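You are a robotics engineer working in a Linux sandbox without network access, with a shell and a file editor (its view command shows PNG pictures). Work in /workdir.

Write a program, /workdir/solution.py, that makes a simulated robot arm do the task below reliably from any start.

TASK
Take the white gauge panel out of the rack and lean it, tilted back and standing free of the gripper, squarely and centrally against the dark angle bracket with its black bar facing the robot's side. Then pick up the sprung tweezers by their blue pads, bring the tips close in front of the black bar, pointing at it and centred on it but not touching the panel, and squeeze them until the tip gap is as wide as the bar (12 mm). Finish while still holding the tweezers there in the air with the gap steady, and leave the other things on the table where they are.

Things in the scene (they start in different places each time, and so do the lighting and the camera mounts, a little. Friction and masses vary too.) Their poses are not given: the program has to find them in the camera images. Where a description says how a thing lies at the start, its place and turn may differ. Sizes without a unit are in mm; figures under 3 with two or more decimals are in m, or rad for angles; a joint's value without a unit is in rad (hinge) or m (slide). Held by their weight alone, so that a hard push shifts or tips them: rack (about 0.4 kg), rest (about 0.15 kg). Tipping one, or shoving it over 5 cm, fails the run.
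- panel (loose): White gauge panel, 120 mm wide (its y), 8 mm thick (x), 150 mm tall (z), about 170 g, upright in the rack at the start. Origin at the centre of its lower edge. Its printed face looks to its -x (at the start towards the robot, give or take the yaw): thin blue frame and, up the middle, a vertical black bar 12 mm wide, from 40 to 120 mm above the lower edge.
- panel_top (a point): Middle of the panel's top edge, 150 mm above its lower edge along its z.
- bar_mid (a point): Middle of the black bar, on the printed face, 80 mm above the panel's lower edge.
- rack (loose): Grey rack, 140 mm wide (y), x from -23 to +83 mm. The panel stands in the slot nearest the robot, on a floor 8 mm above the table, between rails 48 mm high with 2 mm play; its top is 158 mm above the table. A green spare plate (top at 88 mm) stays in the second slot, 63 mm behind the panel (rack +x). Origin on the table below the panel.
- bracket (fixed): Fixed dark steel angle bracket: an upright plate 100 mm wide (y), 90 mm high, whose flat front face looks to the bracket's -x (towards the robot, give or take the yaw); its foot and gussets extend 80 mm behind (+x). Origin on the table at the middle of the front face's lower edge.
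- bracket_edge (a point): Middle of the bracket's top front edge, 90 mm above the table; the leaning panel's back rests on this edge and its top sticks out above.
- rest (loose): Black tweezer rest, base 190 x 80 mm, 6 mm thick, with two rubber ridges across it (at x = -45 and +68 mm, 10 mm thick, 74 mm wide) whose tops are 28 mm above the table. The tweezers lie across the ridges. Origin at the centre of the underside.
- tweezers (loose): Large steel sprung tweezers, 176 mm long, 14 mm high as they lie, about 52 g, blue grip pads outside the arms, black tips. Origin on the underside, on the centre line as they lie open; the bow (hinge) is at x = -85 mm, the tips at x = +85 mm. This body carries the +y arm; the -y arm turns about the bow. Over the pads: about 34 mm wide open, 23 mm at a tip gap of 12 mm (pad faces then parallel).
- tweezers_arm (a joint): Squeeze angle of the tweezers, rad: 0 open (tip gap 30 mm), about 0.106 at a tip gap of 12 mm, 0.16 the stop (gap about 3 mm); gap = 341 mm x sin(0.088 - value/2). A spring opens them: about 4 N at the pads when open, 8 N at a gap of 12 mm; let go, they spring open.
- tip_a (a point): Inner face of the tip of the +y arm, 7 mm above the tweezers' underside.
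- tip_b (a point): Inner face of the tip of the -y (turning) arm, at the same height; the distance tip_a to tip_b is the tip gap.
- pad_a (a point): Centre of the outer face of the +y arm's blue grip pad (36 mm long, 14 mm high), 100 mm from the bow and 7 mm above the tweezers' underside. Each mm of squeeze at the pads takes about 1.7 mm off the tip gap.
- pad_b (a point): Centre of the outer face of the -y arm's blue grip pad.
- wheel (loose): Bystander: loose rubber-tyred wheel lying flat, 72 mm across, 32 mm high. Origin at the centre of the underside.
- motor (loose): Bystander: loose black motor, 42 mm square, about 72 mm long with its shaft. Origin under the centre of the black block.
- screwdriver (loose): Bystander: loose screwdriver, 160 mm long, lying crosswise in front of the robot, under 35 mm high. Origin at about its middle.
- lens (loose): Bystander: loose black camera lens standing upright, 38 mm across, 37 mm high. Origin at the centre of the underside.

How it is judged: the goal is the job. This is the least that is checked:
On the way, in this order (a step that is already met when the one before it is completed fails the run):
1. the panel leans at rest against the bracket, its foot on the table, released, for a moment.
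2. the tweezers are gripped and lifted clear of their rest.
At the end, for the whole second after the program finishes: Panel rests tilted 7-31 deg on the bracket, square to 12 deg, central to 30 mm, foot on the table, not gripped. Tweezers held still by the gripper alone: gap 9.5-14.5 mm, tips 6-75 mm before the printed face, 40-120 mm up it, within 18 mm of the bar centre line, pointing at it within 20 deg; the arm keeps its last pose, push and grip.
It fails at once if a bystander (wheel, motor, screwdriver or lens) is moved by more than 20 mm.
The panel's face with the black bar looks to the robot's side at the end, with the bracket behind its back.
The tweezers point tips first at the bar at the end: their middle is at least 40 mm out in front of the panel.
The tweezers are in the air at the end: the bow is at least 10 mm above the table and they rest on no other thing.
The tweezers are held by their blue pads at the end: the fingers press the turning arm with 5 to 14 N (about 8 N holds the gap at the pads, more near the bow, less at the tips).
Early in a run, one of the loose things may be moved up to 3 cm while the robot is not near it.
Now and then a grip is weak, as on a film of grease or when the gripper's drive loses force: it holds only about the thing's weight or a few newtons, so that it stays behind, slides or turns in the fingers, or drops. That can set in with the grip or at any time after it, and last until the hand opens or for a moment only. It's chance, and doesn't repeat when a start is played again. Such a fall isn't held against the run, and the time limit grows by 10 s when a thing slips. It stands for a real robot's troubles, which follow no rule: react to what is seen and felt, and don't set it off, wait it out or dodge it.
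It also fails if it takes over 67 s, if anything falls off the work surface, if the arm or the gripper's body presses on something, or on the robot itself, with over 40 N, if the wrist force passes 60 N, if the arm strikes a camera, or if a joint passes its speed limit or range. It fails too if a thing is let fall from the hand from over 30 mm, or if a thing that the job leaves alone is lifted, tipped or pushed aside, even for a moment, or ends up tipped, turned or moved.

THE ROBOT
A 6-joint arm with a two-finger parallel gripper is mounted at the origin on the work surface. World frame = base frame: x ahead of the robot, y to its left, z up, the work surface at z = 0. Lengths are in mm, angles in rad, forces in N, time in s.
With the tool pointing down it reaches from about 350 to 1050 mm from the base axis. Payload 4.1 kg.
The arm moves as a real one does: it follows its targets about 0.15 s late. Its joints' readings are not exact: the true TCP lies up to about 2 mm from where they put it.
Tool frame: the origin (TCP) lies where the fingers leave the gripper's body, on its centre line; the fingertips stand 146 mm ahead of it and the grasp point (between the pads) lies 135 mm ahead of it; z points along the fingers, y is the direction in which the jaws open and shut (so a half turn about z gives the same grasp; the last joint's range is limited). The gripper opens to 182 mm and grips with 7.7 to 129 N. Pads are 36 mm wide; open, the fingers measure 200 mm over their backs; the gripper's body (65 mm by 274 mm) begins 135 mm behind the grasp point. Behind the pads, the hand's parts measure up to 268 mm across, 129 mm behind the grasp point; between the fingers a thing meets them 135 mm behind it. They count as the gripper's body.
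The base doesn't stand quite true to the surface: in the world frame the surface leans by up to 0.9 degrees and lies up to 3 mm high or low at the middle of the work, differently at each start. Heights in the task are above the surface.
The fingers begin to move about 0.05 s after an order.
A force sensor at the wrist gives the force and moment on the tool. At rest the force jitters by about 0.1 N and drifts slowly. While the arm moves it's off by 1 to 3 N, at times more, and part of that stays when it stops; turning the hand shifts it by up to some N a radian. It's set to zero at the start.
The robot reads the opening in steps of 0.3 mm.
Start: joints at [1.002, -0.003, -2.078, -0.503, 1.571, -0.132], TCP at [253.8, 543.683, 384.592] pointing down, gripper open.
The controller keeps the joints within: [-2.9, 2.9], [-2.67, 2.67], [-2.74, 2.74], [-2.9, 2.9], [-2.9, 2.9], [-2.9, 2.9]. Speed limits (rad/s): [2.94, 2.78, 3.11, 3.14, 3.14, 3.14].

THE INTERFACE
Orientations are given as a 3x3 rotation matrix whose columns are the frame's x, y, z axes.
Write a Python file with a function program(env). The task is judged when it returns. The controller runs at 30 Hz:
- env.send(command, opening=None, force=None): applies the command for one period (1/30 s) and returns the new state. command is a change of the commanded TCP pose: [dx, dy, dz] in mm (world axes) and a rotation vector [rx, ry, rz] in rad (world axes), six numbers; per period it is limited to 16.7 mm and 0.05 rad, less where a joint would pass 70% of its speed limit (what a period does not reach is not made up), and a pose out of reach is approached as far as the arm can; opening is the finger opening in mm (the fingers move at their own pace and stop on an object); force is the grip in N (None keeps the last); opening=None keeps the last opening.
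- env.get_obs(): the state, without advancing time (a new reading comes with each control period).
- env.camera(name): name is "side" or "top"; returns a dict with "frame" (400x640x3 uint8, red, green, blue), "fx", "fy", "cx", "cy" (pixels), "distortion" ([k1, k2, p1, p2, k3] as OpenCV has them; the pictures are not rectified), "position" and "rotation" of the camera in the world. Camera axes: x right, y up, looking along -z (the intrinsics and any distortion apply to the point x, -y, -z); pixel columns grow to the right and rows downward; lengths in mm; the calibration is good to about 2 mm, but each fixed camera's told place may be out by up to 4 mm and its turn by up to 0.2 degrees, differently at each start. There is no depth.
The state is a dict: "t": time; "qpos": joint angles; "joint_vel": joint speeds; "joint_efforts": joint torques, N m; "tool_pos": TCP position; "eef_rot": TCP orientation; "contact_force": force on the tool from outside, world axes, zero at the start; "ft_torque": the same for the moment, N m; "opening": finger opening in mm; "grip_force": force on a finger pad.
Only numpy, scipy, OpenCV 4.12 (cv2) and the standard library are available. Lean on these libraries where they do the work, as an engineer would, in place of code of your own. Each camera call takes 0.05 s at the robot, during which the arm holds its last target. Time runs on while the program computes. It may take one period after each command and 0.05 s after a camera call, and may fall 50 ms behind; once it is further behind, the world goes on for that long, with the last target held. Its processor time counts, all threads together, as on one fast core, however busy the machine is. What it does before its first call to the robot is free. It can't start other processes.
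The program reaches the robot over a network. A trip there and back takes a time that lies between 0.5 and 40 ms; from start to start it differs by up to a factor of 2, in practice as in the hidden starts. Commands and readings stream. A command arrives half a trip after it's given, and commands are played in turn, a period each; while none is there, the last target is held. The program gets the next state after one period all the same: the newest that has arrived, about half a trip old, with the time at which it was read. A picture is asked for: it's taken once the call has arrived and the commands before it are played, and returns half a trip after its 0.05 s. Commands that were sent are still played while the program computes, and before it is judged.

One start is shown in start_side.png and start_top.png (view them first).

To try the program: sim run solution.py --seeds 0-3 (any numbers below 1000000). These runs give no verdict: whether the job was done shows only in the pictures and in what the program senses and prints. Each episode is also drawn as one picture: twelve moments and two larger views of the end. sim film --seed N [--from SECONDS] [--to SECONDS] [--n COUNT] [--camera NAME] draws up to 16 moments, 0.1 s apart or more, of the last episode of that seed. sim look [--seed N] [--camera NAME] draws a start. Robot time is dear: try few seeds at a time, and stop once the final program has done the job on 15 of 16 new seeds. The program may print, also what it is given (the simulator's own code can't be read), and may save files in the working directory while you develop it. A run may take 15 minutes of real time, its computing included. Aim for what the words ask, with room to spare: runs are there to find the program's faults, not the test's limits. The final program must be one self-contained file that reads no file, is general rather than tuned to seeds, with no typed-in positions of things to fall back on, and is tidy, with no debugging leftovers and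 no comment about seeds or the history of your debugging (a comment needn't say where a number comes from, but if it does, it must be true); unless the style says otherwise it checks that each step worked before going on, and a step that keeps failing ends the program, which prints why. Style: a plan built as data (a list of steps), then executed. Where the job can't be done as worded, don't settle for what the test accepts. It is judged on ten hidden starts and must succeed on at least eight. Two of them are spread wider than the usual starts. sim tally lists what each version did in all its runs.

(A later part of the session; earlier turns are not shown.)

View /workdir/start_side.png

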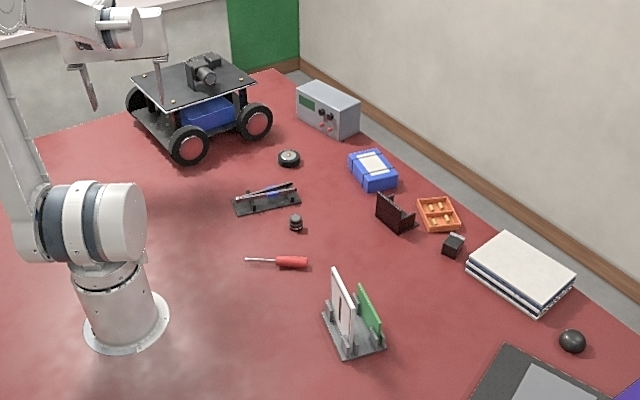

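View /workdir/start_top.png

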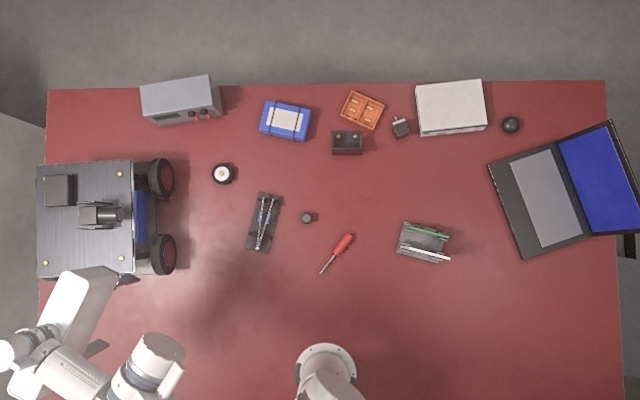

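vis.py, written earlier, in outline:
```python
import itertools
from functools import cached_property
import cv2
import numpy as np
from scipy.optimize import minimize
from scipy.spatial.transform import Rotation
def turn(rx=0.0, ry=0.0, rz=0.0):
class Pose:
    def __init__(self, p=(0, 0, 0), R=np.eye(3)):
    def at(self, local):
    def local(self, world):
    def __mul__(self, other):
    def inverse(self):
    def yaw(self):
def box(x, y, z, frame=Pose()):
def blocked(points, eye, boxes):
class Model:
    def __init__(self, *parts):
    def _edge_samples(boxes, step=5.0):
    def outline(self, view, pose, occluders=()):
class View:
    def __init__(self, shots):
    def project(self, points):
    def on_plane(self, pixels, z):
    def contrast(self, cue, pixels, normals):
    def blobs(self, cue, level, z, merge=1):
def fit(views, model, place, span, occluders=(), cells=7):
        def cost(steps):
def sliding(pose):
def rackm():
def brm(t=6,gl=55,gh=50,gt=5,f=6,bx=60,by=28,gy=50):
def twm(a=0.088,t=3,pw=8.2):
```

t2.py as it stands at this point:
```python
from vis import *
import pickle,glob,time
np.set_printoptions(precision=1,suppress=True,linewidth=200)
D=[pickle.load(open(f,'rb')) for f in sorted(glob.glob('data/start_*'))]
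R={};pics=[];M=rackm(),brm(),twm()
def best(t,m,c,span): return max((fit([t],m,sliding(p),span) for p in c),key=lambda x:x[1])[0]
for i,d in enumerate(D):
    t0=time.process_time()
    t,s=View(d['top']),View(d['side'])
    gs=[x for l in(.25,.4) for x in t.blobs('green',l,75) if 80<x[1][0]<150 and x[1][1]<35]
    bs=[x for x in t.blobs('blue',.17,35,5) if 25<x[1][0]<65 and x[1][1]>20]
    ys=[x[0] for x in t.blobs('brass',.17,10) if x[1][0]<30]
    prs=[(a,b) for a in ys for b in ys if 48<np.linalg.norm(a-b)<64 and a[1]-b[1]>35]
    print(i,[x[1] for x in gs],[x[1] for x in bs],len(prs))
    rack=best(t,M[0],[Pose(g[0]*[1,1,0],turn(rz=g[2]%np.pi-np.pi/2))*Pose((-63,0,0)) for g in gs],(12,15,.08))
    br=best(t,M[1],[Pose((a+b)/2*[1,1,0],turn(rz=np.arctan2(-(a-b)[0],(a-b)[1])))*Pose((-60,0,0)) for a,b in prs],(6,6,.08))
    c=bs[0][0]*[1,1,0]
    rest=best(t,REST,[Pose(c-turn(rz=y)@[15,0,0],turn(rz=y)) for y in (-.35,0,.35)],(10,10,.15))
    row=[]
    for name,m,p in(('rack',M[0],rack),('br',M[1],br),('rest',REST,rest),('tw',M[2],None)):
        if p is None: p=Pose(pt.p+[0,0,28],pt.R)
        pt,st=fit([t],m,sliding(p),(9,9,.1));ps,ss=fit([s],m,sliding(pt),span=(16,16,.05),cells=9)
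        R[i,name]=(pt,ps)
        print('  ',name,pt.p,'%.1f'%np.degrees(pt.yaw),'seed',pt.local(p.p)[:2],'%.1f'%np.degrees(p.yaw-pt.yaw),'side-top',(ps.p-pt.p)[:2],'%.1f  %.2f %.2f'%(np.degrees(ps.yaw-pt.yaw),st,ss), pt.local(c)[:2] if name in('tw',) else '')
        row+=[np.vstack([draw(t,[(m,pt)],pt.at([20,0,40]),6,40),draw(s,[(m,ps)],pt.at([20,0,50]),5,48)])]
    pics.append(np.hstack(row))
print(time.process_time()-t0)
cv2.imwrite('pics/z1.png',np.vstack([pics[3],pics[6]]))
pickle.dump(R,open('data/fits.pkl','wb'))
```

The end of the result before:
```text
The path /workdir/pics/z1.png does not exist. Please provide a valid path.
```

```bash
cd /workdir; sed -i "s/for x in t.blobs('blue',.17,35,5)/for l in (.17,.1) for x in t.blobs('blue',l,35,5)/" t2.py; OMP_NUM_THREADS=1 python3 t2.py | tail -16
```

View /workdir/pics/z1.png

```text
13 [array([112.2,  14.8])] [array([53.1, 32.1]), array([30.3, 21.8])] 1
   rack [ 512.1 -230.7    0. ] -10.1 seed [ 0.  -0.3] 0.2 side-top [-6.1  0.8] -0.1  0.59 0.64 
   br [648.9 134.7   0. ] 8.2 seed [-0.2 -0.4] 0.4 side-top [-10.8  -2.7] -0.8  0.37 0.56 
   rest [439.1 249.3   0. ] -4.3 seed [ 6.1 -0.3] -0.2 side-top [1.1 3.1] -0.1  0.31 0.46 
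   tw [440.7 245.6  28. ] -5.2 seed [-2.   3.6] 0.9 side-top [-4.   0.9] -1.2  0.40 0.39 [15.8 -4.5]
14 [array([117.1,  18.2]), array([108.4,  14. ])] [array([51.4, 39. ]), array([52.2, 41.4]), array([43.7, 21.4])] 4
   rack [ 438.1 -298.6    0. ] 15.7 seed [0. 0.] 0.0 side-top [ 1.6 -1.1] -0.6  0.51 0.65 
   br [645.8  33.1   0. ] -11.7 seed [0. 0.] 0.0 side-top [-2.3 -7. ] 0.8  0.40 0.59 
   rest [402.5 299.2   0. ] 3.3 seed [-0.1  0. ] 0.1 side-top [ -5.  -14.4] -4.2  0.43 0.45 
   tw [393.6 300.5  28. ] 1.5 seed [ 8.9 -1.5] 1.8 side-top [ 2.6 -9.6] 1.0  0.42 0.45 [18.1 -1.2]
15 [array([108.9,  15.1]), array([101. ,   6.9])] [array([56.1, 34.1])] 5
   rack [ 436.3 -205.2    0. ] -18.1 seed [ 0.  -0.1] -0.0 side-top [-6.6 -8.1] -0.8  0.56 0.63 
   br [527.2  64.8   0. ] 6.6 seed [0. 0.] 0.0 side-top [ -3.7 -10.5] 0.7  0.32 0.60 
   rest [475.3 325.8   0. ] 7.8 seed [ 0.2 -0. ] -0.2 side-top [-0.1 -3.2] 2.2  0.39 0.48 
   tw [475.5 321.7  28. ] 11.2 seed [0.5 4.1] -3.3 side-top [-2.6 -4.5] -0.5  0.49 0.46 [15.6 -0.5]
0.2589034090000002
```

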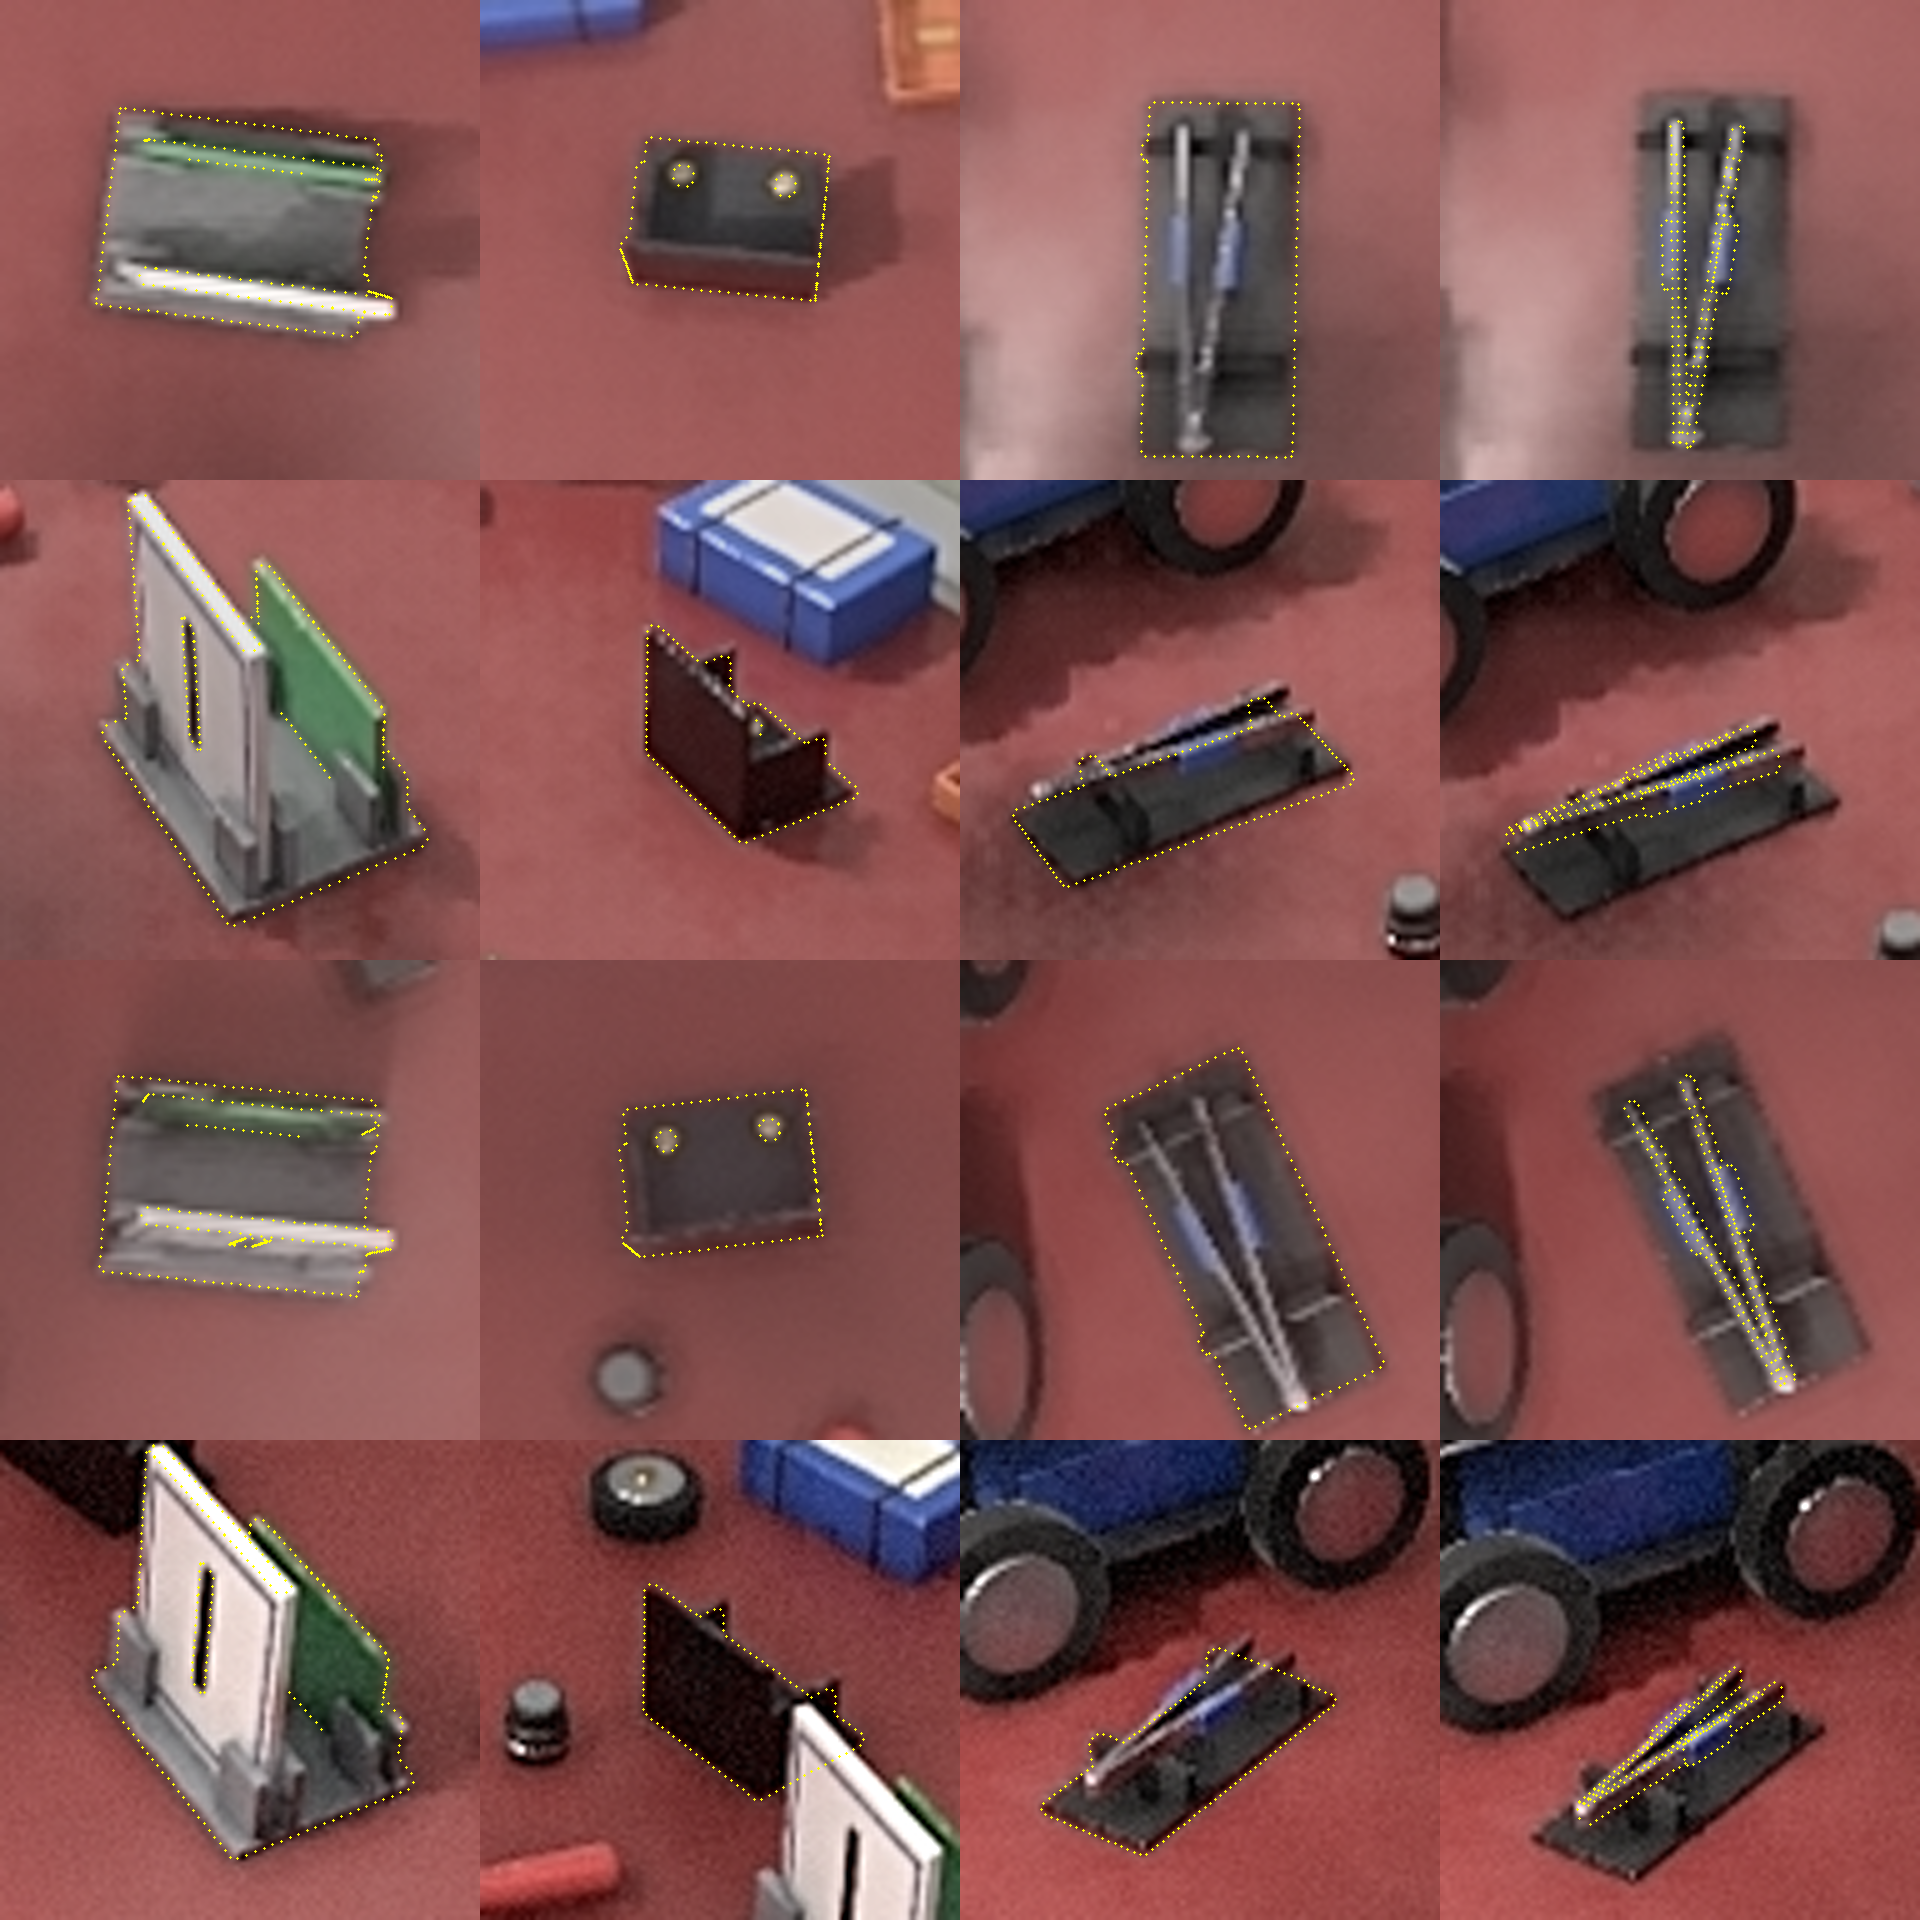

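```bash
cd /workdir; cat > rec.py <<'E'

# ---- development recorder ----
_program = program
class _Rec:
    def __init__(s, env): s.env=env; s.log=[]; s.shots=[]
    def get_obs(s): return s.env.get_obs()
    def send(s,c,opening=None,force=None):
        o=s.env.send(c,opening=opening,force=force); s.log.append((o,c,opening,force)); return o
    def camera(s,n):
        k=s.env.camera(n); s.shots.append((n,s.env.get_obs(),k)); return k
def program(env):
    import pickle,traceback
    r=_Rec(env)
    try: _program(r)
    finally:
        for n in ('top','side'):
            try: r.camera(n)
            except Exception: pass
        key='%d'%(abs(r.shots[0][2]['position'].sum())*1000)
        pickle.dump((r.log,r.shots),open('data/run_%s.pkl'%key,'wb')); print('log',key)
E
cat > base.py <<'E'
DT=1/30
DOWN=np.diag([1.,-1,-1])
class Robot:
    def __init__(s,env):
        s.env=env;s.state=env.get_obs();s.target=s.hand
    @property
    def hand(s): return Pose(s.state['tool_pos'],np.array(s.state['eef_rot']))*Pose((0,0,135))
    def tick(s,pose=None,opening=None,force=None):
        pose=pose or s.target
        d=np.r_[pose.at((0,0,-135))-s.target.at((0,0,-135)),Rotation.from_matrix(pose.R@s.target.R.T).as_rotvec()]
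        s.state=s.env.send(d,opening=opening,force=force);s.target=pose
    def wait(s,t):
        F=[]
        for _ in range(round(t/DT)): s.tick();F.append(s.state['contact_force'])
        return np.mean(F[-4:],0)
    def move(s,goal,speed=400,rate=1.3):
        a=s.target;rv=Rotation.from_matrix(goal.R@a.R.T).as_rotvec()
        L=np.linalg.norm(goal.p-a.p)+135*np.linalg.norm(rv[:2])
        T=max(1.57*L/speed,1.57*np.linalg.norm(rv)/rate,np.sqrt(5*L/1500),.2)
        n=int(np.ceil(T/DT))
        for k in range(1,n+1):
            u=(1-np.cos(np.pi*k/n))/2
            s.tick(Pose(a.p+u*(goal.p-a.p),Rotation.from_rotvec(u*rv).as_matrix()@a.R))
    def touch(s,depth,speed=12,lim=4):
        f0=s.wait(.4)
        for k in range(int(depth/speed/DT)):
            s.tick(Pose(s.target.p-[0,0,speed*DT],s.target.R))
            if s.state['contact_force'][2]-f0[2]>lim:
                h=s.hand;s.tick(Pose([*s.target.p[:2],h.p[2]],s.target.R));return h
    def look(s,n=2): return [View([s.env.camera(c) for _ in range(n)]) for c in('top','side')]
def up(p,z): return Pose(p.p+[0,0,z],p.R)
def best(t,m,c,span): return max((fit([t],m,sliding(p),span) for p in c),key=lambda x:x[1])[0]
M=rackm(),brm(gh=55),twm()
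def program(env):
    np.set_printoptions(precision=2,suppress=True)
    r=Robot(env);home=r.target
    def say(*a): print('%.1f'%r.state['t'],*a,'|',r.hand.p-r.target.p,r.state['contact_force'],r.state['opening'],r.state['grip_force'])
    t,s=r.look()
    gs=[x for l in(.25,.4) for x in t.blobs('green',l,75) if 80<x[1][0]<150 and x[1][1]<35]
    ys=[x[0] for x in t.blobs('brass',.17,10) if x[1][0]<30]
    prs=[(a,b) for a in ys for b in ys if 48<np.linalg.norm(a-b)<64 and a[1]-b[1]>35]
    rack=best(t,M[0],[Pose(g[0]*[1,1,0],turn(rz=g[2]%np.pi-np.pi/2))*Pose((-63,0,0)) for g in gs],(12,15,.08))
    br=best(t,M[1],[Pose((a+b)/2*[1,1,0],turn(rz=np.arctan2(-(a-b)[0],(a-b)[1])))*Pose((-60,0,0)) for a,b in prs],(6,6,.08))
    G=Pose((0,0,124),turn(rz=np.pi/2)@DOWN)
    g=up(rack,8)*G
    r.tick(opening=50,force=8)
    r.move(up(g,80));r.wait(.4);say('hover',rack.p,rack.yaw,br.p,br.yaw);r.look(1)
    r.move(g,150);r.wait(.5);say('down')
    for w in np.arange(30,4,-.7): r.tick(opening=w)
    r.wait(.3);say('closed')
    r.tick(opening=0,force=40);r.wait(.4);say('gripped')
    r.move(up(g,60),100);r.wait(.4);say('lifted');r.look(1)
    r.move(up(g,100))
    lean=np.radians(16);hold=np.radians(11)
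    P=br*Pose((-90*np.tan(lean),0,0),turn(ry=hold))*Pose((-4,0,0))
    r.move(up(P*G,108));r.move(up(P*G,12));r.wait(.3);r.look(1)
    h=r.touch(25);r.wait(.3);say('touch',h and (h*G.inverse()).p)
    for w in np.arange(8,40,1.): r.tick(opening=w)
    r.wait(.3);say('released')
    r.move(r.target*Pose((0,0,-70)),200)
    r.move(up(home,0));r.wait(.3);t,s=r.look();say('home')
    bs=[x for l in(.17,.1) for x in t.blobs('blue',l,35,5) if 25<x[1][0]<65 and x[1][1]>25]
    tw=best(t,M[2],[Pose([*b[0][:2],28],turn(rz=y))*Pose((-15,0,0)) for b in bs for y in(-.45,-.22,0,.22,.45)],(8,8,.11))
    T=Pose((15,0,7),DOWN);g=tw*T
    r.tick(opening=54,force=20)
    r.move(Pose([*g.p[:2],home.p[2]],g.R));r.move(up(g,-5),250)
    h=r.touch(26);say('base',h and h.p[2]-17)
    g=Pose([*g.p[:2],h.p[2]+18],g.R);r.move(g);r.wait(.4)
    for w in np.arange(44,25.4,-.5): r.tick(opening=w)
    r.wait(.3);say('tw')
    r.move(up(g,100),150);r.wait(.4);say('lift');r.look(1)
    P=br*Pose((-90*np.tan(lean),0,0),turn(ry=lean))*Pose((-4,0,0))
    A=P*Pose((-4-25-85,0,73))*T
    pre=A*Pose((-40,0,0))
    r.move(Pose([*pre.p[:2],r.target.p[2]+20],pre.R),300);r.move(pre);r.move(A,100);r.wait(.4);say('aim');r.look(1)
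    r.tick(opening=23);r.wait(1);say('end')
E
cat vis.py base.py rec.py > dev.py; sim run dev.py --seeds 0-3
```

```text
seed 0: ran (32.89 s, 0.22 s of it while the program computed)
  peaks (forces smoothed over 0.04 s; joint_speed as a share of its limit): {'wrist_N': 38.3, 'joint_speed': 0.41}
  printed:
    4.3 hover [ 381.57 -330.34    0.  ] -0.3473718323538026 [545.22  36.12   0.  ] -0.16461786682104962 | [-0.25  0.53  0.85] [-0.    0.31 -0.4 ] 49.855999999999995 0.0
    5.8 down | [0.69 0.18 1.12] [-0.07 -0.05  0.29] 49.855999999999995 0.0
    7.3 closed | [0.   0.04 0.77] [-0.63  5.26  6.28] 8.528 8.031029554158522
    7.8 gripped | [-0.08  0.01  0.74] [ 0.06  0.23 -1.58] 7.872000000000001 39.88766312599182
    9.1 lifted | [-0.29  0.26  0.26] [-0.37  0.17 -1.63] 7.872000000000001 39.93438720703125
    14.0 touch [516.14  42.18   4.5 ] | [ 0.9   0.95 -0.2 ] [-1.89 -0.18 12.1 ] 7.872000000000001 39.93875741958618
    15.3 released | [-0.42  1.07  0.27] [-0.33  0.05 -0.04] 39.032 0.0
    18.6 home | [-0.35 -0.61  0.29] [-0.27  0.4  -0.59] 39.032 0.0
    23.6 base 4.931113062610393 | [ 1.01 -0.25 -0.05] [-14.92  -8.14  29.39] 53.792 14.78042777563033
    25.8 tw | [ 0.57 -0.45  0.62] [ 0.37 -0.93 -0.63] 25.584 6.744542419910431
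    27.3 lift | [ 0.37 -0.53  0.48] [ 0.93 -0.82 -0.83] 25.584 6.746812239289284
    30.3 aim | [-0.13  0.18  0.32] [ 0.85 -0.74 -0.69] 25.584 6.747153103351593
    31.5 end | [0.28 0.13 0.58] [ 0.75 -0.6  -0.64] 23.288 7.668512910604477
    log 1675071
seed 1: ran (34.01 s, 0.22 s of it while the program computed)
  peaks (forces smoothed over 0.04 s; joint_speed as a share of its limit): {'wrist_N': 56.42, 'joint_speed': 0.44}
  printed:
    3.5 hover [ 485.98 -120.54    0.  ] 0.31255550161598894 [ 646.42 -159.43    0.  ] 0.010605998120785188 | [-0.65  0.7   0.55] [ 0.28  0.92 -0.54] 49.855999999999995 0.0
    5.0 down | [0.63 0.3  1.15] [0.44 0.51 0.24] 49.855999999999995 0.0
    6.6 closed | [0.16 0.48 0.75] [-1.1   0.82  1.48] 8.200000000000001 7.967528485824005
    7.0 gripped | [0.13 0.46 0.73] [-1.37  0.06  0.7 ] 7.872000000000001 39.68364179134369
    8.4 lifted | [-0.16  0.64  0.23] [ 0.5   0.64 -1.94] 7.872000000000001 39.92639601230621
    12.7 touch [ 617.24 -159.13   -0.  ] | [ 1.03  0.31 -0.13] [-1.   6.4 12.4] 7.872000000000001 39.938063621520996
    14.1 released | [-0.19  0.59  0.39] [ 0.52  0.55 -0.38] 39.032 0.11044483853765996
    18.3 home | [-0.24 -0.27  0.38] [ 0.62 -0.23  0.13] 39.032 0.0
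    23.2 base 0.08721703829559146 | [ 0.85 -0.2  -0.18] [-19.73 -10.26  35.59] 54.120000000000005 17.61956230861588
    25.4 tw | [ 0.71 -0.27  0.97] [-0.47  0.04 -0.4 ] 25.584 7.205578163266182
    26.9 lift | [0.29 0.02 0.51] [-0.57  0.01 -0.47] 25.584 7.206894010305405
    31.4 aim | [-0.26 -0.03  0.28] [-0.4  -0.46 -0.19] 25.584 6.959586292505264
    32.6 end | [0.25 0.23 0.53] [-0.87 -0.09 -0.24] 23.288 8.14609944820404
    log 1717756
seed 2: stopped at 23.20 s: the force at the wrist passed 60 N (23.2 s, 0.21 s of it while the program computed)
  peaks (forces smoothed over 0.04 s; joint_speed as a share of its limit): {'wrist_N': 60.55, 'joint_speed': 0.31}
  printed:
    4.0 hover [ 546.81 -208.89    0.  ] -0.2863367589874083 [623.22  19.13   0.  ] -0.09743848129341788 | [-0.17  0.31  0.97] [-0.09 -0.07  0.18] 49.855999999999995 0.0
    5.5 down | [0.62 0.45 1.  ] [ 0.08 -0.31  0.18] 49.855999999999995 0.0
    7.0 closed | [-0.08 -0.39  0.71] [-1.6   0.38  1.65] 8.856 7.991091549601119
    7.5 gripped | [-0.11 -0.39  0.7 ] [-6.27  2.33  6.28] 8.200000000000001 39.67352463492716
    8.8 lifted | [-0.29 -0.28  0.35] [ 0.33 -0.44 -2.14] 7.872000000000001 39.94922697544098
    13.0 touch [593.89  23.2    4.11] | [ 0.78  0.98 -0.17] [-3.39 -0.28 12.76] 7.872000000000001 39.94631767272949
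    14.4 released | [-0.31  1.09  0.34] [ 0.41 -0.08 -0.21] 39.032 0.0
    17.9 home | [-0.42 -0.39  0.3 ] [-0.23 -0.37  0.04] 39.032 0.0
    23.1 base 1.308496784474329 | [ 0.74 -0.25 -0.13] [-31.21  -9.34  50.23] 53.792 24.78282868018141
seed 3: ran (33.99 s, 0.25 s of it while the program computed)
  peaks (forces smoothed over 0.04 s; joint_speed as a share of its limit): {'wrist_N': 57.13, 'joint_speed': 0.38}
  printed:
    4.3 hover [ 525.54 -299.06    0.  ] 0.0573631171595555 [ 677.64 -119.44    0.  ] 0.014756121972419208 | [-0.22  0.43  0.98] [ 0.1   0.32 -0.31] 49.855999999999995 0.0
    5.8 down | [0.55 0.45 0.98] [ 0.31  0.02 -0.08] 49.855999999999995 0.0
    7.3 closed | [-0.22 -0.3   0.73] [ 0.56  0.01 -0.65] 7.872000000000001 7.991276532411575
    7.8 gripped | [-0.22 -0.3   0.73] [ 0.32  0.06 -0.49] 7.872000000000001 39.98852849006653
    9.1 lifted | [-0.44 -0.16  0.36] [-0.01 -0.08 -2.35] 7.872000000000001 39.991673827171326
    13.3 touch [ 648.18 -119.08    4.16] | [ 0.8   0.65 -0.17] [-1.9   0.87  9.85] 7.872000000000001 40.080769658088684
    14.7 released | [-0.16  0.9   0.42] [-0.56  0.18 -0.54] 39.032 0.0
    18.8 home | [-0.32 -0.22  0.37] [ 0.07 -0.06 -0.7 ] 39.032 0.0
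    24.2 base -1.5140057942220153 | [ 0.76 -0.34 -0.16] [-26.88  -9.71  41.42] 53.792 21.31993918415494
    26.4 tw | [0.63 0.08 1.09] [-0.19 -0.11 -1.17] 25.584 6.828907951712608
    27.9 lift | [ 0.23 -0.01  0.54] [ 0.23 -0.85 -1.11] 25.584 6.830365285277367
    31.4 aim | [-0.15 -0.32  0.35] [ 0.21 -0.28 -1.51] 25.584 6.834616139531136
    32.5 end | [0.4  0.18 0.58] [-0.07 -0.32 -0.93] 23.288 7.758767008781433
    log 1700495
seed 0 drawn, picture: /workdir/pics/film_20_0.png
seed 1 drawn, picture: /workdir/pics/film_20_1.png
seed 2 drawn, picture: /workdir/pics/film_20_2.png
seed 3 drawn, picture: /workdir/pics/film_20_3.png
4 run
```

View /workdir/pics/film_20_0.png

```bash
cd /workdir; cat > lg.py <<'E'
import pickle,sys,numpy as np
np.set_printoptions(precision=2,suppress=True,linewidth=200)
L,S=pickle.load(open('data/run_%s.pkl'%sys.argv[1],'rb'))
st=int(sys.argv[4]) if len(sys.argv)>4 else 1
for o,c,w,f in L[::st]:
    if float(sys.argv[2])<=o['t']<=float(sys.argv[3]): print('%.2f'%o['t'],o['tool_pos'],'%.2f'%c[2],'F',o['contact_force'],'M',o['ft_torque'],'%.1f %.1f'%(o['opening'],o['grip_force']),w and round(w,1))
E
python3 lg.py 1675071 6.3 9.2 2; python3 lg.py 1675071 13.2 14.2; python3 lg.py 1675071 23.0 24.0; python3 -c "import matplotlib"
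```

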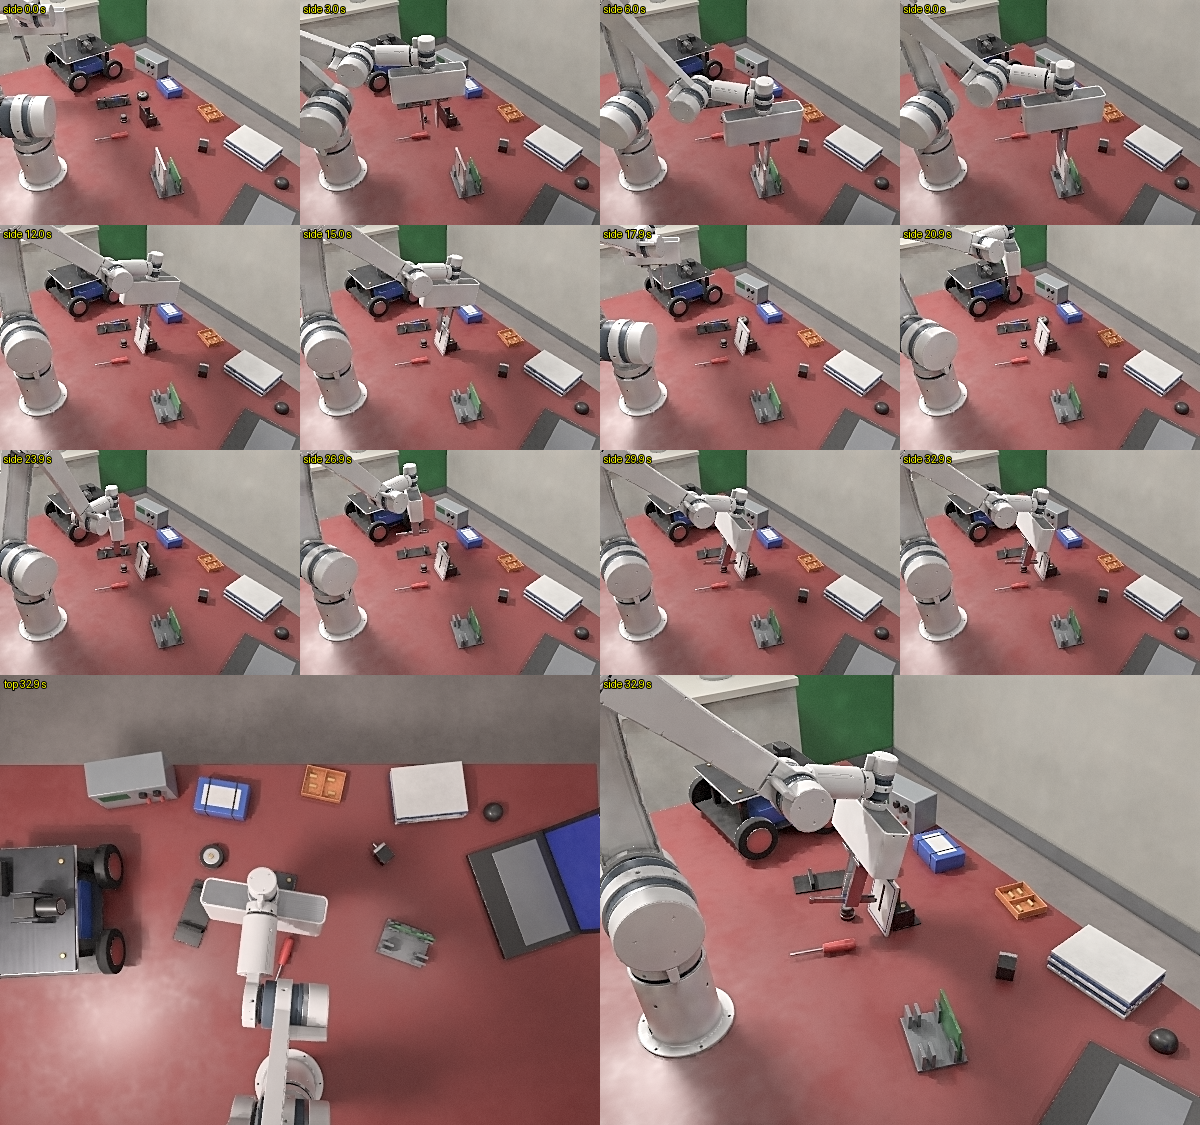

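```text
6.31 [ 381.85 -330.02  267.77] 0.00 F [-0.14  0.12 -0.33] M [ 0.01 -0.   -0.  ] 21.3 0.0 19.5
6.38 [ 381.85 -330.01  267.76] 0.00 F [ 0.21  0.27 -0.44] M [-0.   -0.01 -0.  ] 20.0 0.0 18.1
6.44 [ 381.84 -330.01  267.76] 0.00 F [-0.08  0.31 -0.22] M [-0. -0.  0.] 18.7 0.0 16.7
6.51 [ 381.84 -330.01  267.76] 0.00 F [-0.12  0.02 -0.15] M [ 0.01  0.   -0.  ] 17.1 0.0 15.3
6.58 [ 381.84 -330.    267.76] 0.00 F [-0.35  0.1  -0.33] M [ 0.02  0.06 -0.  ] 15.7 0.1 13.9
6.64 [ 381.84 -330.    267.75] 0.00 F [ 0.1   0.1  -0.03] M [0.02 0.01 0.  ] 14.4 0.0 12.5
6.71 [ 381.84 -330.    267.75] 0.00 F [-0.22  0.21 -0.3 ] M [ 0.   -0.   -0.01] 13.1 0.0 11.1
6.78 [ 381.84 -330.    267.75] 0.00 F [ 0.04  0.04 -0.08] M [ 0.01  0.   -0.  ] 11.5 0.0 9.7
6.84 [ 381.84 -330.    267.75] 0.00 F [-0.12  0.33 -0.21] M [ 0.01  0.   -0.  ] 10.2 0.0 8.3
6.91 [ 381.83 -330.    267.75] 0.00 F [-0.92  0.52  0.07] M [0.1  0.2  0.04] 8.9 2.0 6.9
6.97 [ 381.63 -330.23  267.74] 0.00 F [-0.97  3.79  2.93] M [1.19 0.39 0.04] 8.5 8.0 5.5
7.04 [ 381.47 -330.43  267.76] 0.00 F [-0.75  5.04  5.6 ] M [1.54 0.31 0.07] 8.5 8.0 4.1
7.11 [ 381.43 -330.49  267.77] 0.00 F [-0.91  5.55  6.17] M [1.6  0.31 0.08] 8.5 8.0 None
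7.17 [ 381.42 -330.5   267.77] 0.00 F [-0.81  5.58  6.15] M [1.6  0.3  0.07] 8.5 8.0 None
7.24 [ 381.42 -330.5   267.77] 0.00 F [-0.48  5.43  6.32] M [1.6  0.29 0.07] 8.5 8.0 None
7.31 [ 381.42 -330.5   267.77] 0.00 F [-0.49  5.38  6.24] M [1.6  0.28 0.07] 8.5 8.0 None
7.38 [ 381.32 -330.54  267.71] 0.00 F [-4.21  1.35  2.06] M [0.49 1.49 0.04] 7.9 39.7 0
7.44 [ 381.37 -330.52  267.73] 0.00 F [-0.19  0.39 -1.83] M [-0.02  0.01  0.  ] 7.9 39.9 None
7.51 [ 381.37 -330.52  267.74] 0.00 F [-0.14  0.31 -1.74] M [-0.02  0.    0.  ] 7.9 39.9 None
7.58 [ 381.37 -330.53  267.74] 0.00 F [ 0.06  0.22 -1.56] M [-0.02 -0.    0.01] 7.9 39.9 None
7.64 [ 381.37 -330.52  267.73] 0.00 F [ 0.18  0.28 -1.54] M [-0.01 -0.01  0.  ] 7.9 39.9 None
7.71 [ 381.37 -330.52  267.74] 0.00 F [-0.04  0.12 -1.52] M [-0.02  0.    0.  ] 7.9 39.9 None
7.78 [ 381.37 -330.52  267.74] 0.00 F [ 0.06  0.23 -1.58] M [-0.02 -0.    0.  ] 7.9 39.9 None
7.84 [ 381.37 -330.52  267.74] 0.53 F [ 0.15  0.16 -1.54] M [-0.01 -0.   -0.01] 7.9 39.9 None
7.91 [ 381.37 -330.52  267.74] 1.20 F [ 0.01  0.08 -1.67] M [-0.01 -0.    0.  ] 7.9 39.9 None
7.97 [ 381.37 -330.52  267.74] 1.82 F [ 0.03  0.05 -2.02] M [-0.02 -0.01 -0.  ] 7.9 39.9 None
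8.04 [ 381.08 -330.18  268.11] 2.36 F [ 0.3   0.16 -2.13] M [-0.04 -0.07 -0.  ] 7.9 39.9 None
8.11 [ 379.86 -328.73  268.73] 2.78 F [ 0.15 -0.15 -2.24] M [-0.08 -0.04  0.04] 7.9 39.8 None
8.18 [ 378.83 -327.48  271.43] 3.08 F [ 0.17  0.76 -4.03] M [-0.15 -0.47  0.  ] 7.9 40.0 None
8.24 [ 378.96 -327.66  277.27] 3.23 F [-0.6   0.36 -2.27] M [0.01 0.06 0.  ] 7.9 39.9 None
8.31 [ 379.77 -328.62  284.99] 3.23 F [-0.4  -0.33 -1.84] M [-0.01 -0.01  0.  ] 7.9 39.9 None
8.38 [ 380.42 -329.4   292.74] 3.08 F [-0.34 -0.93 -1.7 ] M [-0.04 -0.02  0.01] 7.9 39.9 None
8.44 [ 380.55 -329.56  299.5 ] 2.78 F [-1.48  0.   -2.  ] M [0.1  0.28 0.01] 7.9 39.9 None
8.51 [ 380.51 -329.5   305.66] 2.36 F [-0.8   1.59 -2.15] M [ 0.09  0.17 -0.  ] 7.9 39.9 None
8.57 [ 380.56 -329.55  311.56] 1.82 F [-0.22 -0.19 -2.54] M [ 0.01  0.03 -0.  ] 7.9 39.9 None
8.64 [ 380.79 -329.83  317.11] 1.20 F [-0.41 -0.86 -1.62] M [ 0.02  0.01 -0.  ] 7.9 39.9 None
8.71 [ 381.09 -330.19  321.81] 0.53 F [-0.06 -0.58 -0.66] M [0.01 0.   0.  ] 7.9 39.9 None
8.78 [ 381.3  -330.44  325.18] 0.00 F [ 1.03 -0.02 -1.36] M [0.01 0.   0.  ] 7.9 39.9 None
8.84 [ 381.4  -330.55  327.02] 0.00 F [-0.31  0.24 -1.35] M [ 0.01 -0.   -0.  ] 7.9 39.9 None
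8.91 [ 381.37 -330.52  327.5 ] 0.00 F [-0.22 -0.08 -1.43] M [ 0.01 -0.    0.  ] 7.9 39.9 None
8.97 [ 381.27 -330.4   327.32] 0.00 F [-0.21 -0.41 -1.67] M [ 0.01  0.01 -0.  ] 7.9 39.9 None
9.04 [ 381.21 -330.33  327.2 ] 0.00 F [-0.46  0.   -1.74] M [0.01 0.02 0.  ] 7.9 39.9 None
9.11 [ 381.22 -330.34  327.22] 0.00 F [-0.61 -0.18 -1.83] M [0.   0.01 0.  ] 7.9 39.9 None
13.22 [564.72  33.74 263.41] -0.40 F [-0.55 -0.21 -1.5 ] M [-0.07 -0.44 -0.  ] 7.9 39.9 None
13.26 [564.73  33.75 263.03] -0.40 F [-0.43  0.07 -1.69] M [-0.08 -0.42 -0.  ] 7.9 39.9 None
13.29 [564.73  33.74 262.65] -0.40 F [-0.54 -0.07 -1.77] M [-0.08 -0.43  0.01] 7.9 39.9 None
13.32 [564.74  33.74 262.27] -0.40 F [-0.59 -0.33 -1.64] M [-0.07 -0.42 -0.  ] 7.9 39.9 None
13.36 [564.75  33.74 261.88] -0.40 F [-0.59  0.13 -1.54] M [-0.07 -0.42 -0.  ] 7.9 39.9 None
13.39 [564.75  33.74 261.5 ] -0.40 F [-0.31  0.08 -1.39] M [-0.07 -0.42 -0.  ] 7.9 39.9 None
13.43 [564.75  33.74 261.11] -0.40 F [-0.66  0.51 -1.27] M [-0.06 -0.41 -0.01] 7.9 39.9 None
13.46 [564.75  33.74 260.71] -0.40 F [-0.84  0.5  -1.33] M [-0.06 -0.42 -0.01] 7.9 39.9 None
13.49 [564.75  33.74 260.32] -0.40 F [-1.07  0.45 -1.58] M [-0.06 -0.42 -0.  ] 7.9 39.9 None
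13.53 [564.75  33.74 259.92] -0.40 F [-0.68  0.42 -1.4 ] M [-0.05 -0.41 -0.01] 7.9 39.9 None
13.56 [564.75  33.74 259.52] -0.40 F [-0.73  0.2  -1.52] M [-0.06 -0.43 -0.  ] 7.9 39.9 None
13.59 [564.75  33.74 259.12] -0.40 F [-0.35  0.13 -1.76] M [-0.07 -0.43 -0.  ] 7.9 39.9 None
13.62 [564.77  33.74 258.75] -0.40 F [-0.87  0.12  2.87] M [ 0.01 -0.18 -0.01] 7.9 39.9 None
13.66 [565.03  33.72 258.67] 2.54 F [-1.18 -0.22  8.51] M [0.01 0.64 0.02] 7.9 39.9 None
13.69 [565.24  33.7  258.61] 0.00 F [-1.21  0.16 11.27] M [-0.    0.98  0.03] 7.9 39.9 None
13.72 [565.25  33.7  258.6 ] 0.00 F [-2.26 -0.35 11.8 ] M [-0.01  1.07  0.03] 7.9 39.9 None
13.76 [565.26  33.7  258.6 ] 0.00 F [-1.78 -0.19 11.78] M [-0.01  1.06  0.03] 7.9 39.9 None
13.79 [565.26  33.7  258.6 ] 0.00 F [-1.84 -0.23 11.71] M [-0.    1.05  0.03] 7.9 39.9 None
13.82 [565.26  33.7  258.6 ] 0.00 F [-1.63 -0.16 11.96] M [-0.    1.05  0.03] 7.9 39.9 None
13.86 [565.26  33.7  258.6 ] 0.00 F [-1.83 -0.37 11.71] M [-0.01  1.05  0.03] 7.9 39.9 None
13.89 [565.26  33.7  258.6 ] 0.00 F [-1.54 -0.08 11.59] M [-0.    1.05  0.03] 7.9 39.9 None
13.93 [565.26  33.7  258.6 ] 0.00 F [-1.53 -0.31 12.08] M [-0.01  1.05  0.03] 7.9 39.9 None
13.96 [565.26  33.7  258.59] 0.00 F [-1.89 -0.18 12.1 ] M [0.   1.05 0.03] 7.9 39.9 None
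13.99 [565.26  33.7  258.6 ] 0.00 F [-1.58 -0.33 11.96] M [-0.    1.05  0.03] 7.9 39.9 8.0
14.03 [565.26  33.7  258.6 ] 0.00 F [-1.61 -0.19 11.82] M [-0.01  1.05  0.03] 7.9 39.9 9.0
14.06 [565.27  33.7  258.6 ] 0.00 F [ 1.12 -0.26  6.36] M [-0.1  -0.25  0.01] 8.2 3.7 10.0
14.09 [565.16  33.71 258.43] 0.00 F [-1.21  0.16 -1.26] M [-0.05 -0.27  0.  ] 8.9 0.0 11.0
14.12 [565.19  33.71 258.48] 0.00 F [-0.48  0.33  0.15] M [-0.04 -0.31 -0.  ] 9.5 0.0 12.0
14.16 [565.2   33.7  258.51] 0.00 F [-0.05  0.17  0.68] M [-0.05 -0.34  0.  ] 10.5 0.0 13.0
14.19 [565.17  33.71 258.46] 0.00 F [-0.82 -0.13 -0.35] M [-0.06 -0.28  0.  ] 11.5 0.0 14.0
23.02 [516.66 271.29 163.57] -0.40 F [ 0.42 -0.93  0.41] M [-0.03 -0.01 -0.01] 54.1 0.0 None
23.05 [516.6  271.27 163.01] -0.40 F [ 0.23 -1.42  0.64] M [-0.03 -0.01 -0.02] 54.1 0.0 None
23.08 [516.55 271.25 162.49] -0.40 F [ 0.51 -1.2   0.21] M [-0.03 -0.02 -0.02] 54.1 0.0 None
23.12 [516.52 271.24 162.  ] -0.40 F [ 0.75 -1.02  0.12] M [-0.03 -0.02 -0.01] 54.1 0.0 None
23.15 [516.51 271.24 161.55] -0.40 F [ 0.86 -0.83 -0.13] M [-0.03 -0.02 -0.02] 54.1 0.0 None
23.18 [516.5  271.23 161.12] -0.40 F [ 0.19 -0.87 -0.23] M [-0.02 -0.01 -0.01] 54.1 0.0 None
23.22 [516.5  271.23 160.71] -0.40 F [ 0.54 -0.67  0.14] M [-0.02 -0.01 -0.01] 54.1 0.0 None
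23.25 [516.5  271.24 160.3 ] -0.40 F [ 0.7  -0.88  0.23] M [-0.01 -0.01 -0.01] 54.1 0.0 None
23.28 [516.5  271.24 159.91] -0.40 F [ 0.49 -1.14  0.1 ] M [-0.01 -0.02 -0.01] 54.1 0.0 None
23.32 [516.51 271.24 159.51] -0.40 F [ 0.89 -0.75  0.08] M [-0.02 -0.03 -0.01] 54.1 0.0 None
23.35 [516.51 271.24 159.12] -0.40 F [ 0.95 -0.74  0.08] M [-0.01 -0.01 -0.01] 54.1 0.0 None
23.38 [516.51 271.24 158.73] -0.40 F [ 0.81 -1.04  0.03] M [-0.01 -0.02 -0.01] 54.1 0.0 None
23.42 [516.51 271.24 158.33] -0.40 F [ 0.72 -0.77  0.18] M [-0.02 -0.03 -0.01] 54.1 0.0 None
23.45 [516.51 271.24 157.93] -0.40 F [ 0.48 -0.93  0.2 ] M [-0.01 -0.01 -0.01] 54.1 0.0 None
23.48 [516.5  271.24 157.53] -0.40 F [ 0.98 -0.81  0.19] M [-0.01 -0.02 -0.01] 54.1 0.0 None
23.52 [516.5  271.24 157.13] -0.40 F [ 0.61 -0.43  0.11] M [-0.02 -0.02 -0.01] 54.1 0.0 None
23.55 [516.57 271.29 156.93] -0.40 F [-13.63  -7.28  25.07] M [-1.15  3.88  0.34] 53.8 12.6 None
23.58 [516.71 271.34 156.88] 2.73 F [-14.92  -8.14  29.39] M [-1.2   4.35  0.36] 53.8 14.8 None
23.62 [516.8  271.38 156.85] 0.69 F [-17.82  -9.3   34.11] M [-1.37  5.02  0.39] 53.8 17.2 None
23.65 [516.79 271.38 156.84] 1.95 F [-17.72  -9.59  33.89] M [-1.36  4.95  0.39] 53.8 17.0 None
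23.68 [516.8  271.38 156.85] 2.92 F [-17.54  -9.11  33.99] M [-1.33  4.93  0.39] 53.8 16.9 None
23.72 [516.79 271.37 156.91] 3.44 F [-11.22  -5.69  18.11] M [-0.75  3.08  0.27] 53.8 9.5 None
23.75 [516.82 271.33 157.34] 3.44 F [ 1.07 -1.17  0.12] M [-0.05 -0.1  -0.02] 53.8 0.0 None
23.78 [516.44 271.2  157.89] 2.92 F [ 1.48 -1.05 -0.74] M [-0.06 -0.01 -0.01] 54.1 0.0 None
23.82 [515.96 271.03 159.02] 1.95 F [ 1.53 -1.14 -1.42] M [-0.02 -0.01 -0.01] 54.1 0.0 None
23.85 [515.51 270.87 160.93] 0.69 F [ 1.03 -0.54 -1.02] M [-0.02  0.   -0.01] 54.1 0.0 None
23.88 [515.26 270.79 163.6 ] 0.00 F [ 0.73 -1.06 -1.05] M [-0.03  0.02 -0.01] 54.1 0.0 None
23.92 [515.25 270.78 166.67] 0.00 F [ 1.04 -1.75 -0.44] M [-0.03 -0.01 -0.01] 54.1 0.0 None
23.95 [515.37 270.83 169.63] 0.00 F [ 1.75 -1.42  0.39] M [-0.02 -0.01 -0.01] 54.1 0.0 None
23.98 [515.51 270.88 172.04] 0.00 F [ 1.23 -1.33  1.38] M [-0.02 -0.04 -0.02] 54.1 0.0 None
Traceback (most recent call last):
  File "<string>", line 1, in <module>
    import matplotlib
ModuleNotFoundError: No module named 'matplotlib'
```

```bash
cd /workdir; cat > sh.py <<'E'
from vis import *
import pickle,sys
rows=[]
for key in sys.argv[1:]:
    L,S=pickle.load(open('data/run_%s.pkl'%key,'rb'))
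    ims=[]
    for n,o,k in S:
        if n!='side' or o['t']<3 or o['tool_pos'][1]>520: continue
        v=View([k]);h=Pose(o['tool_pos'],o['eef_rot']).at((0,0,150))
        im=draw(v,[],h,3,65);cv2.putText(im,'%.1f'%o['t'],(5,20),0,.6,(0,255,255));ims.append(im)
    rows.append(np.hstack((ims[:5]+[ims[0]*0]*5)[:5]))
cv2.imwrite('pics/z1.png',np.vstack(rows))
E
python3 sh.py 1675071 1717756 1700495
```

View /workdir/pics/z1.png

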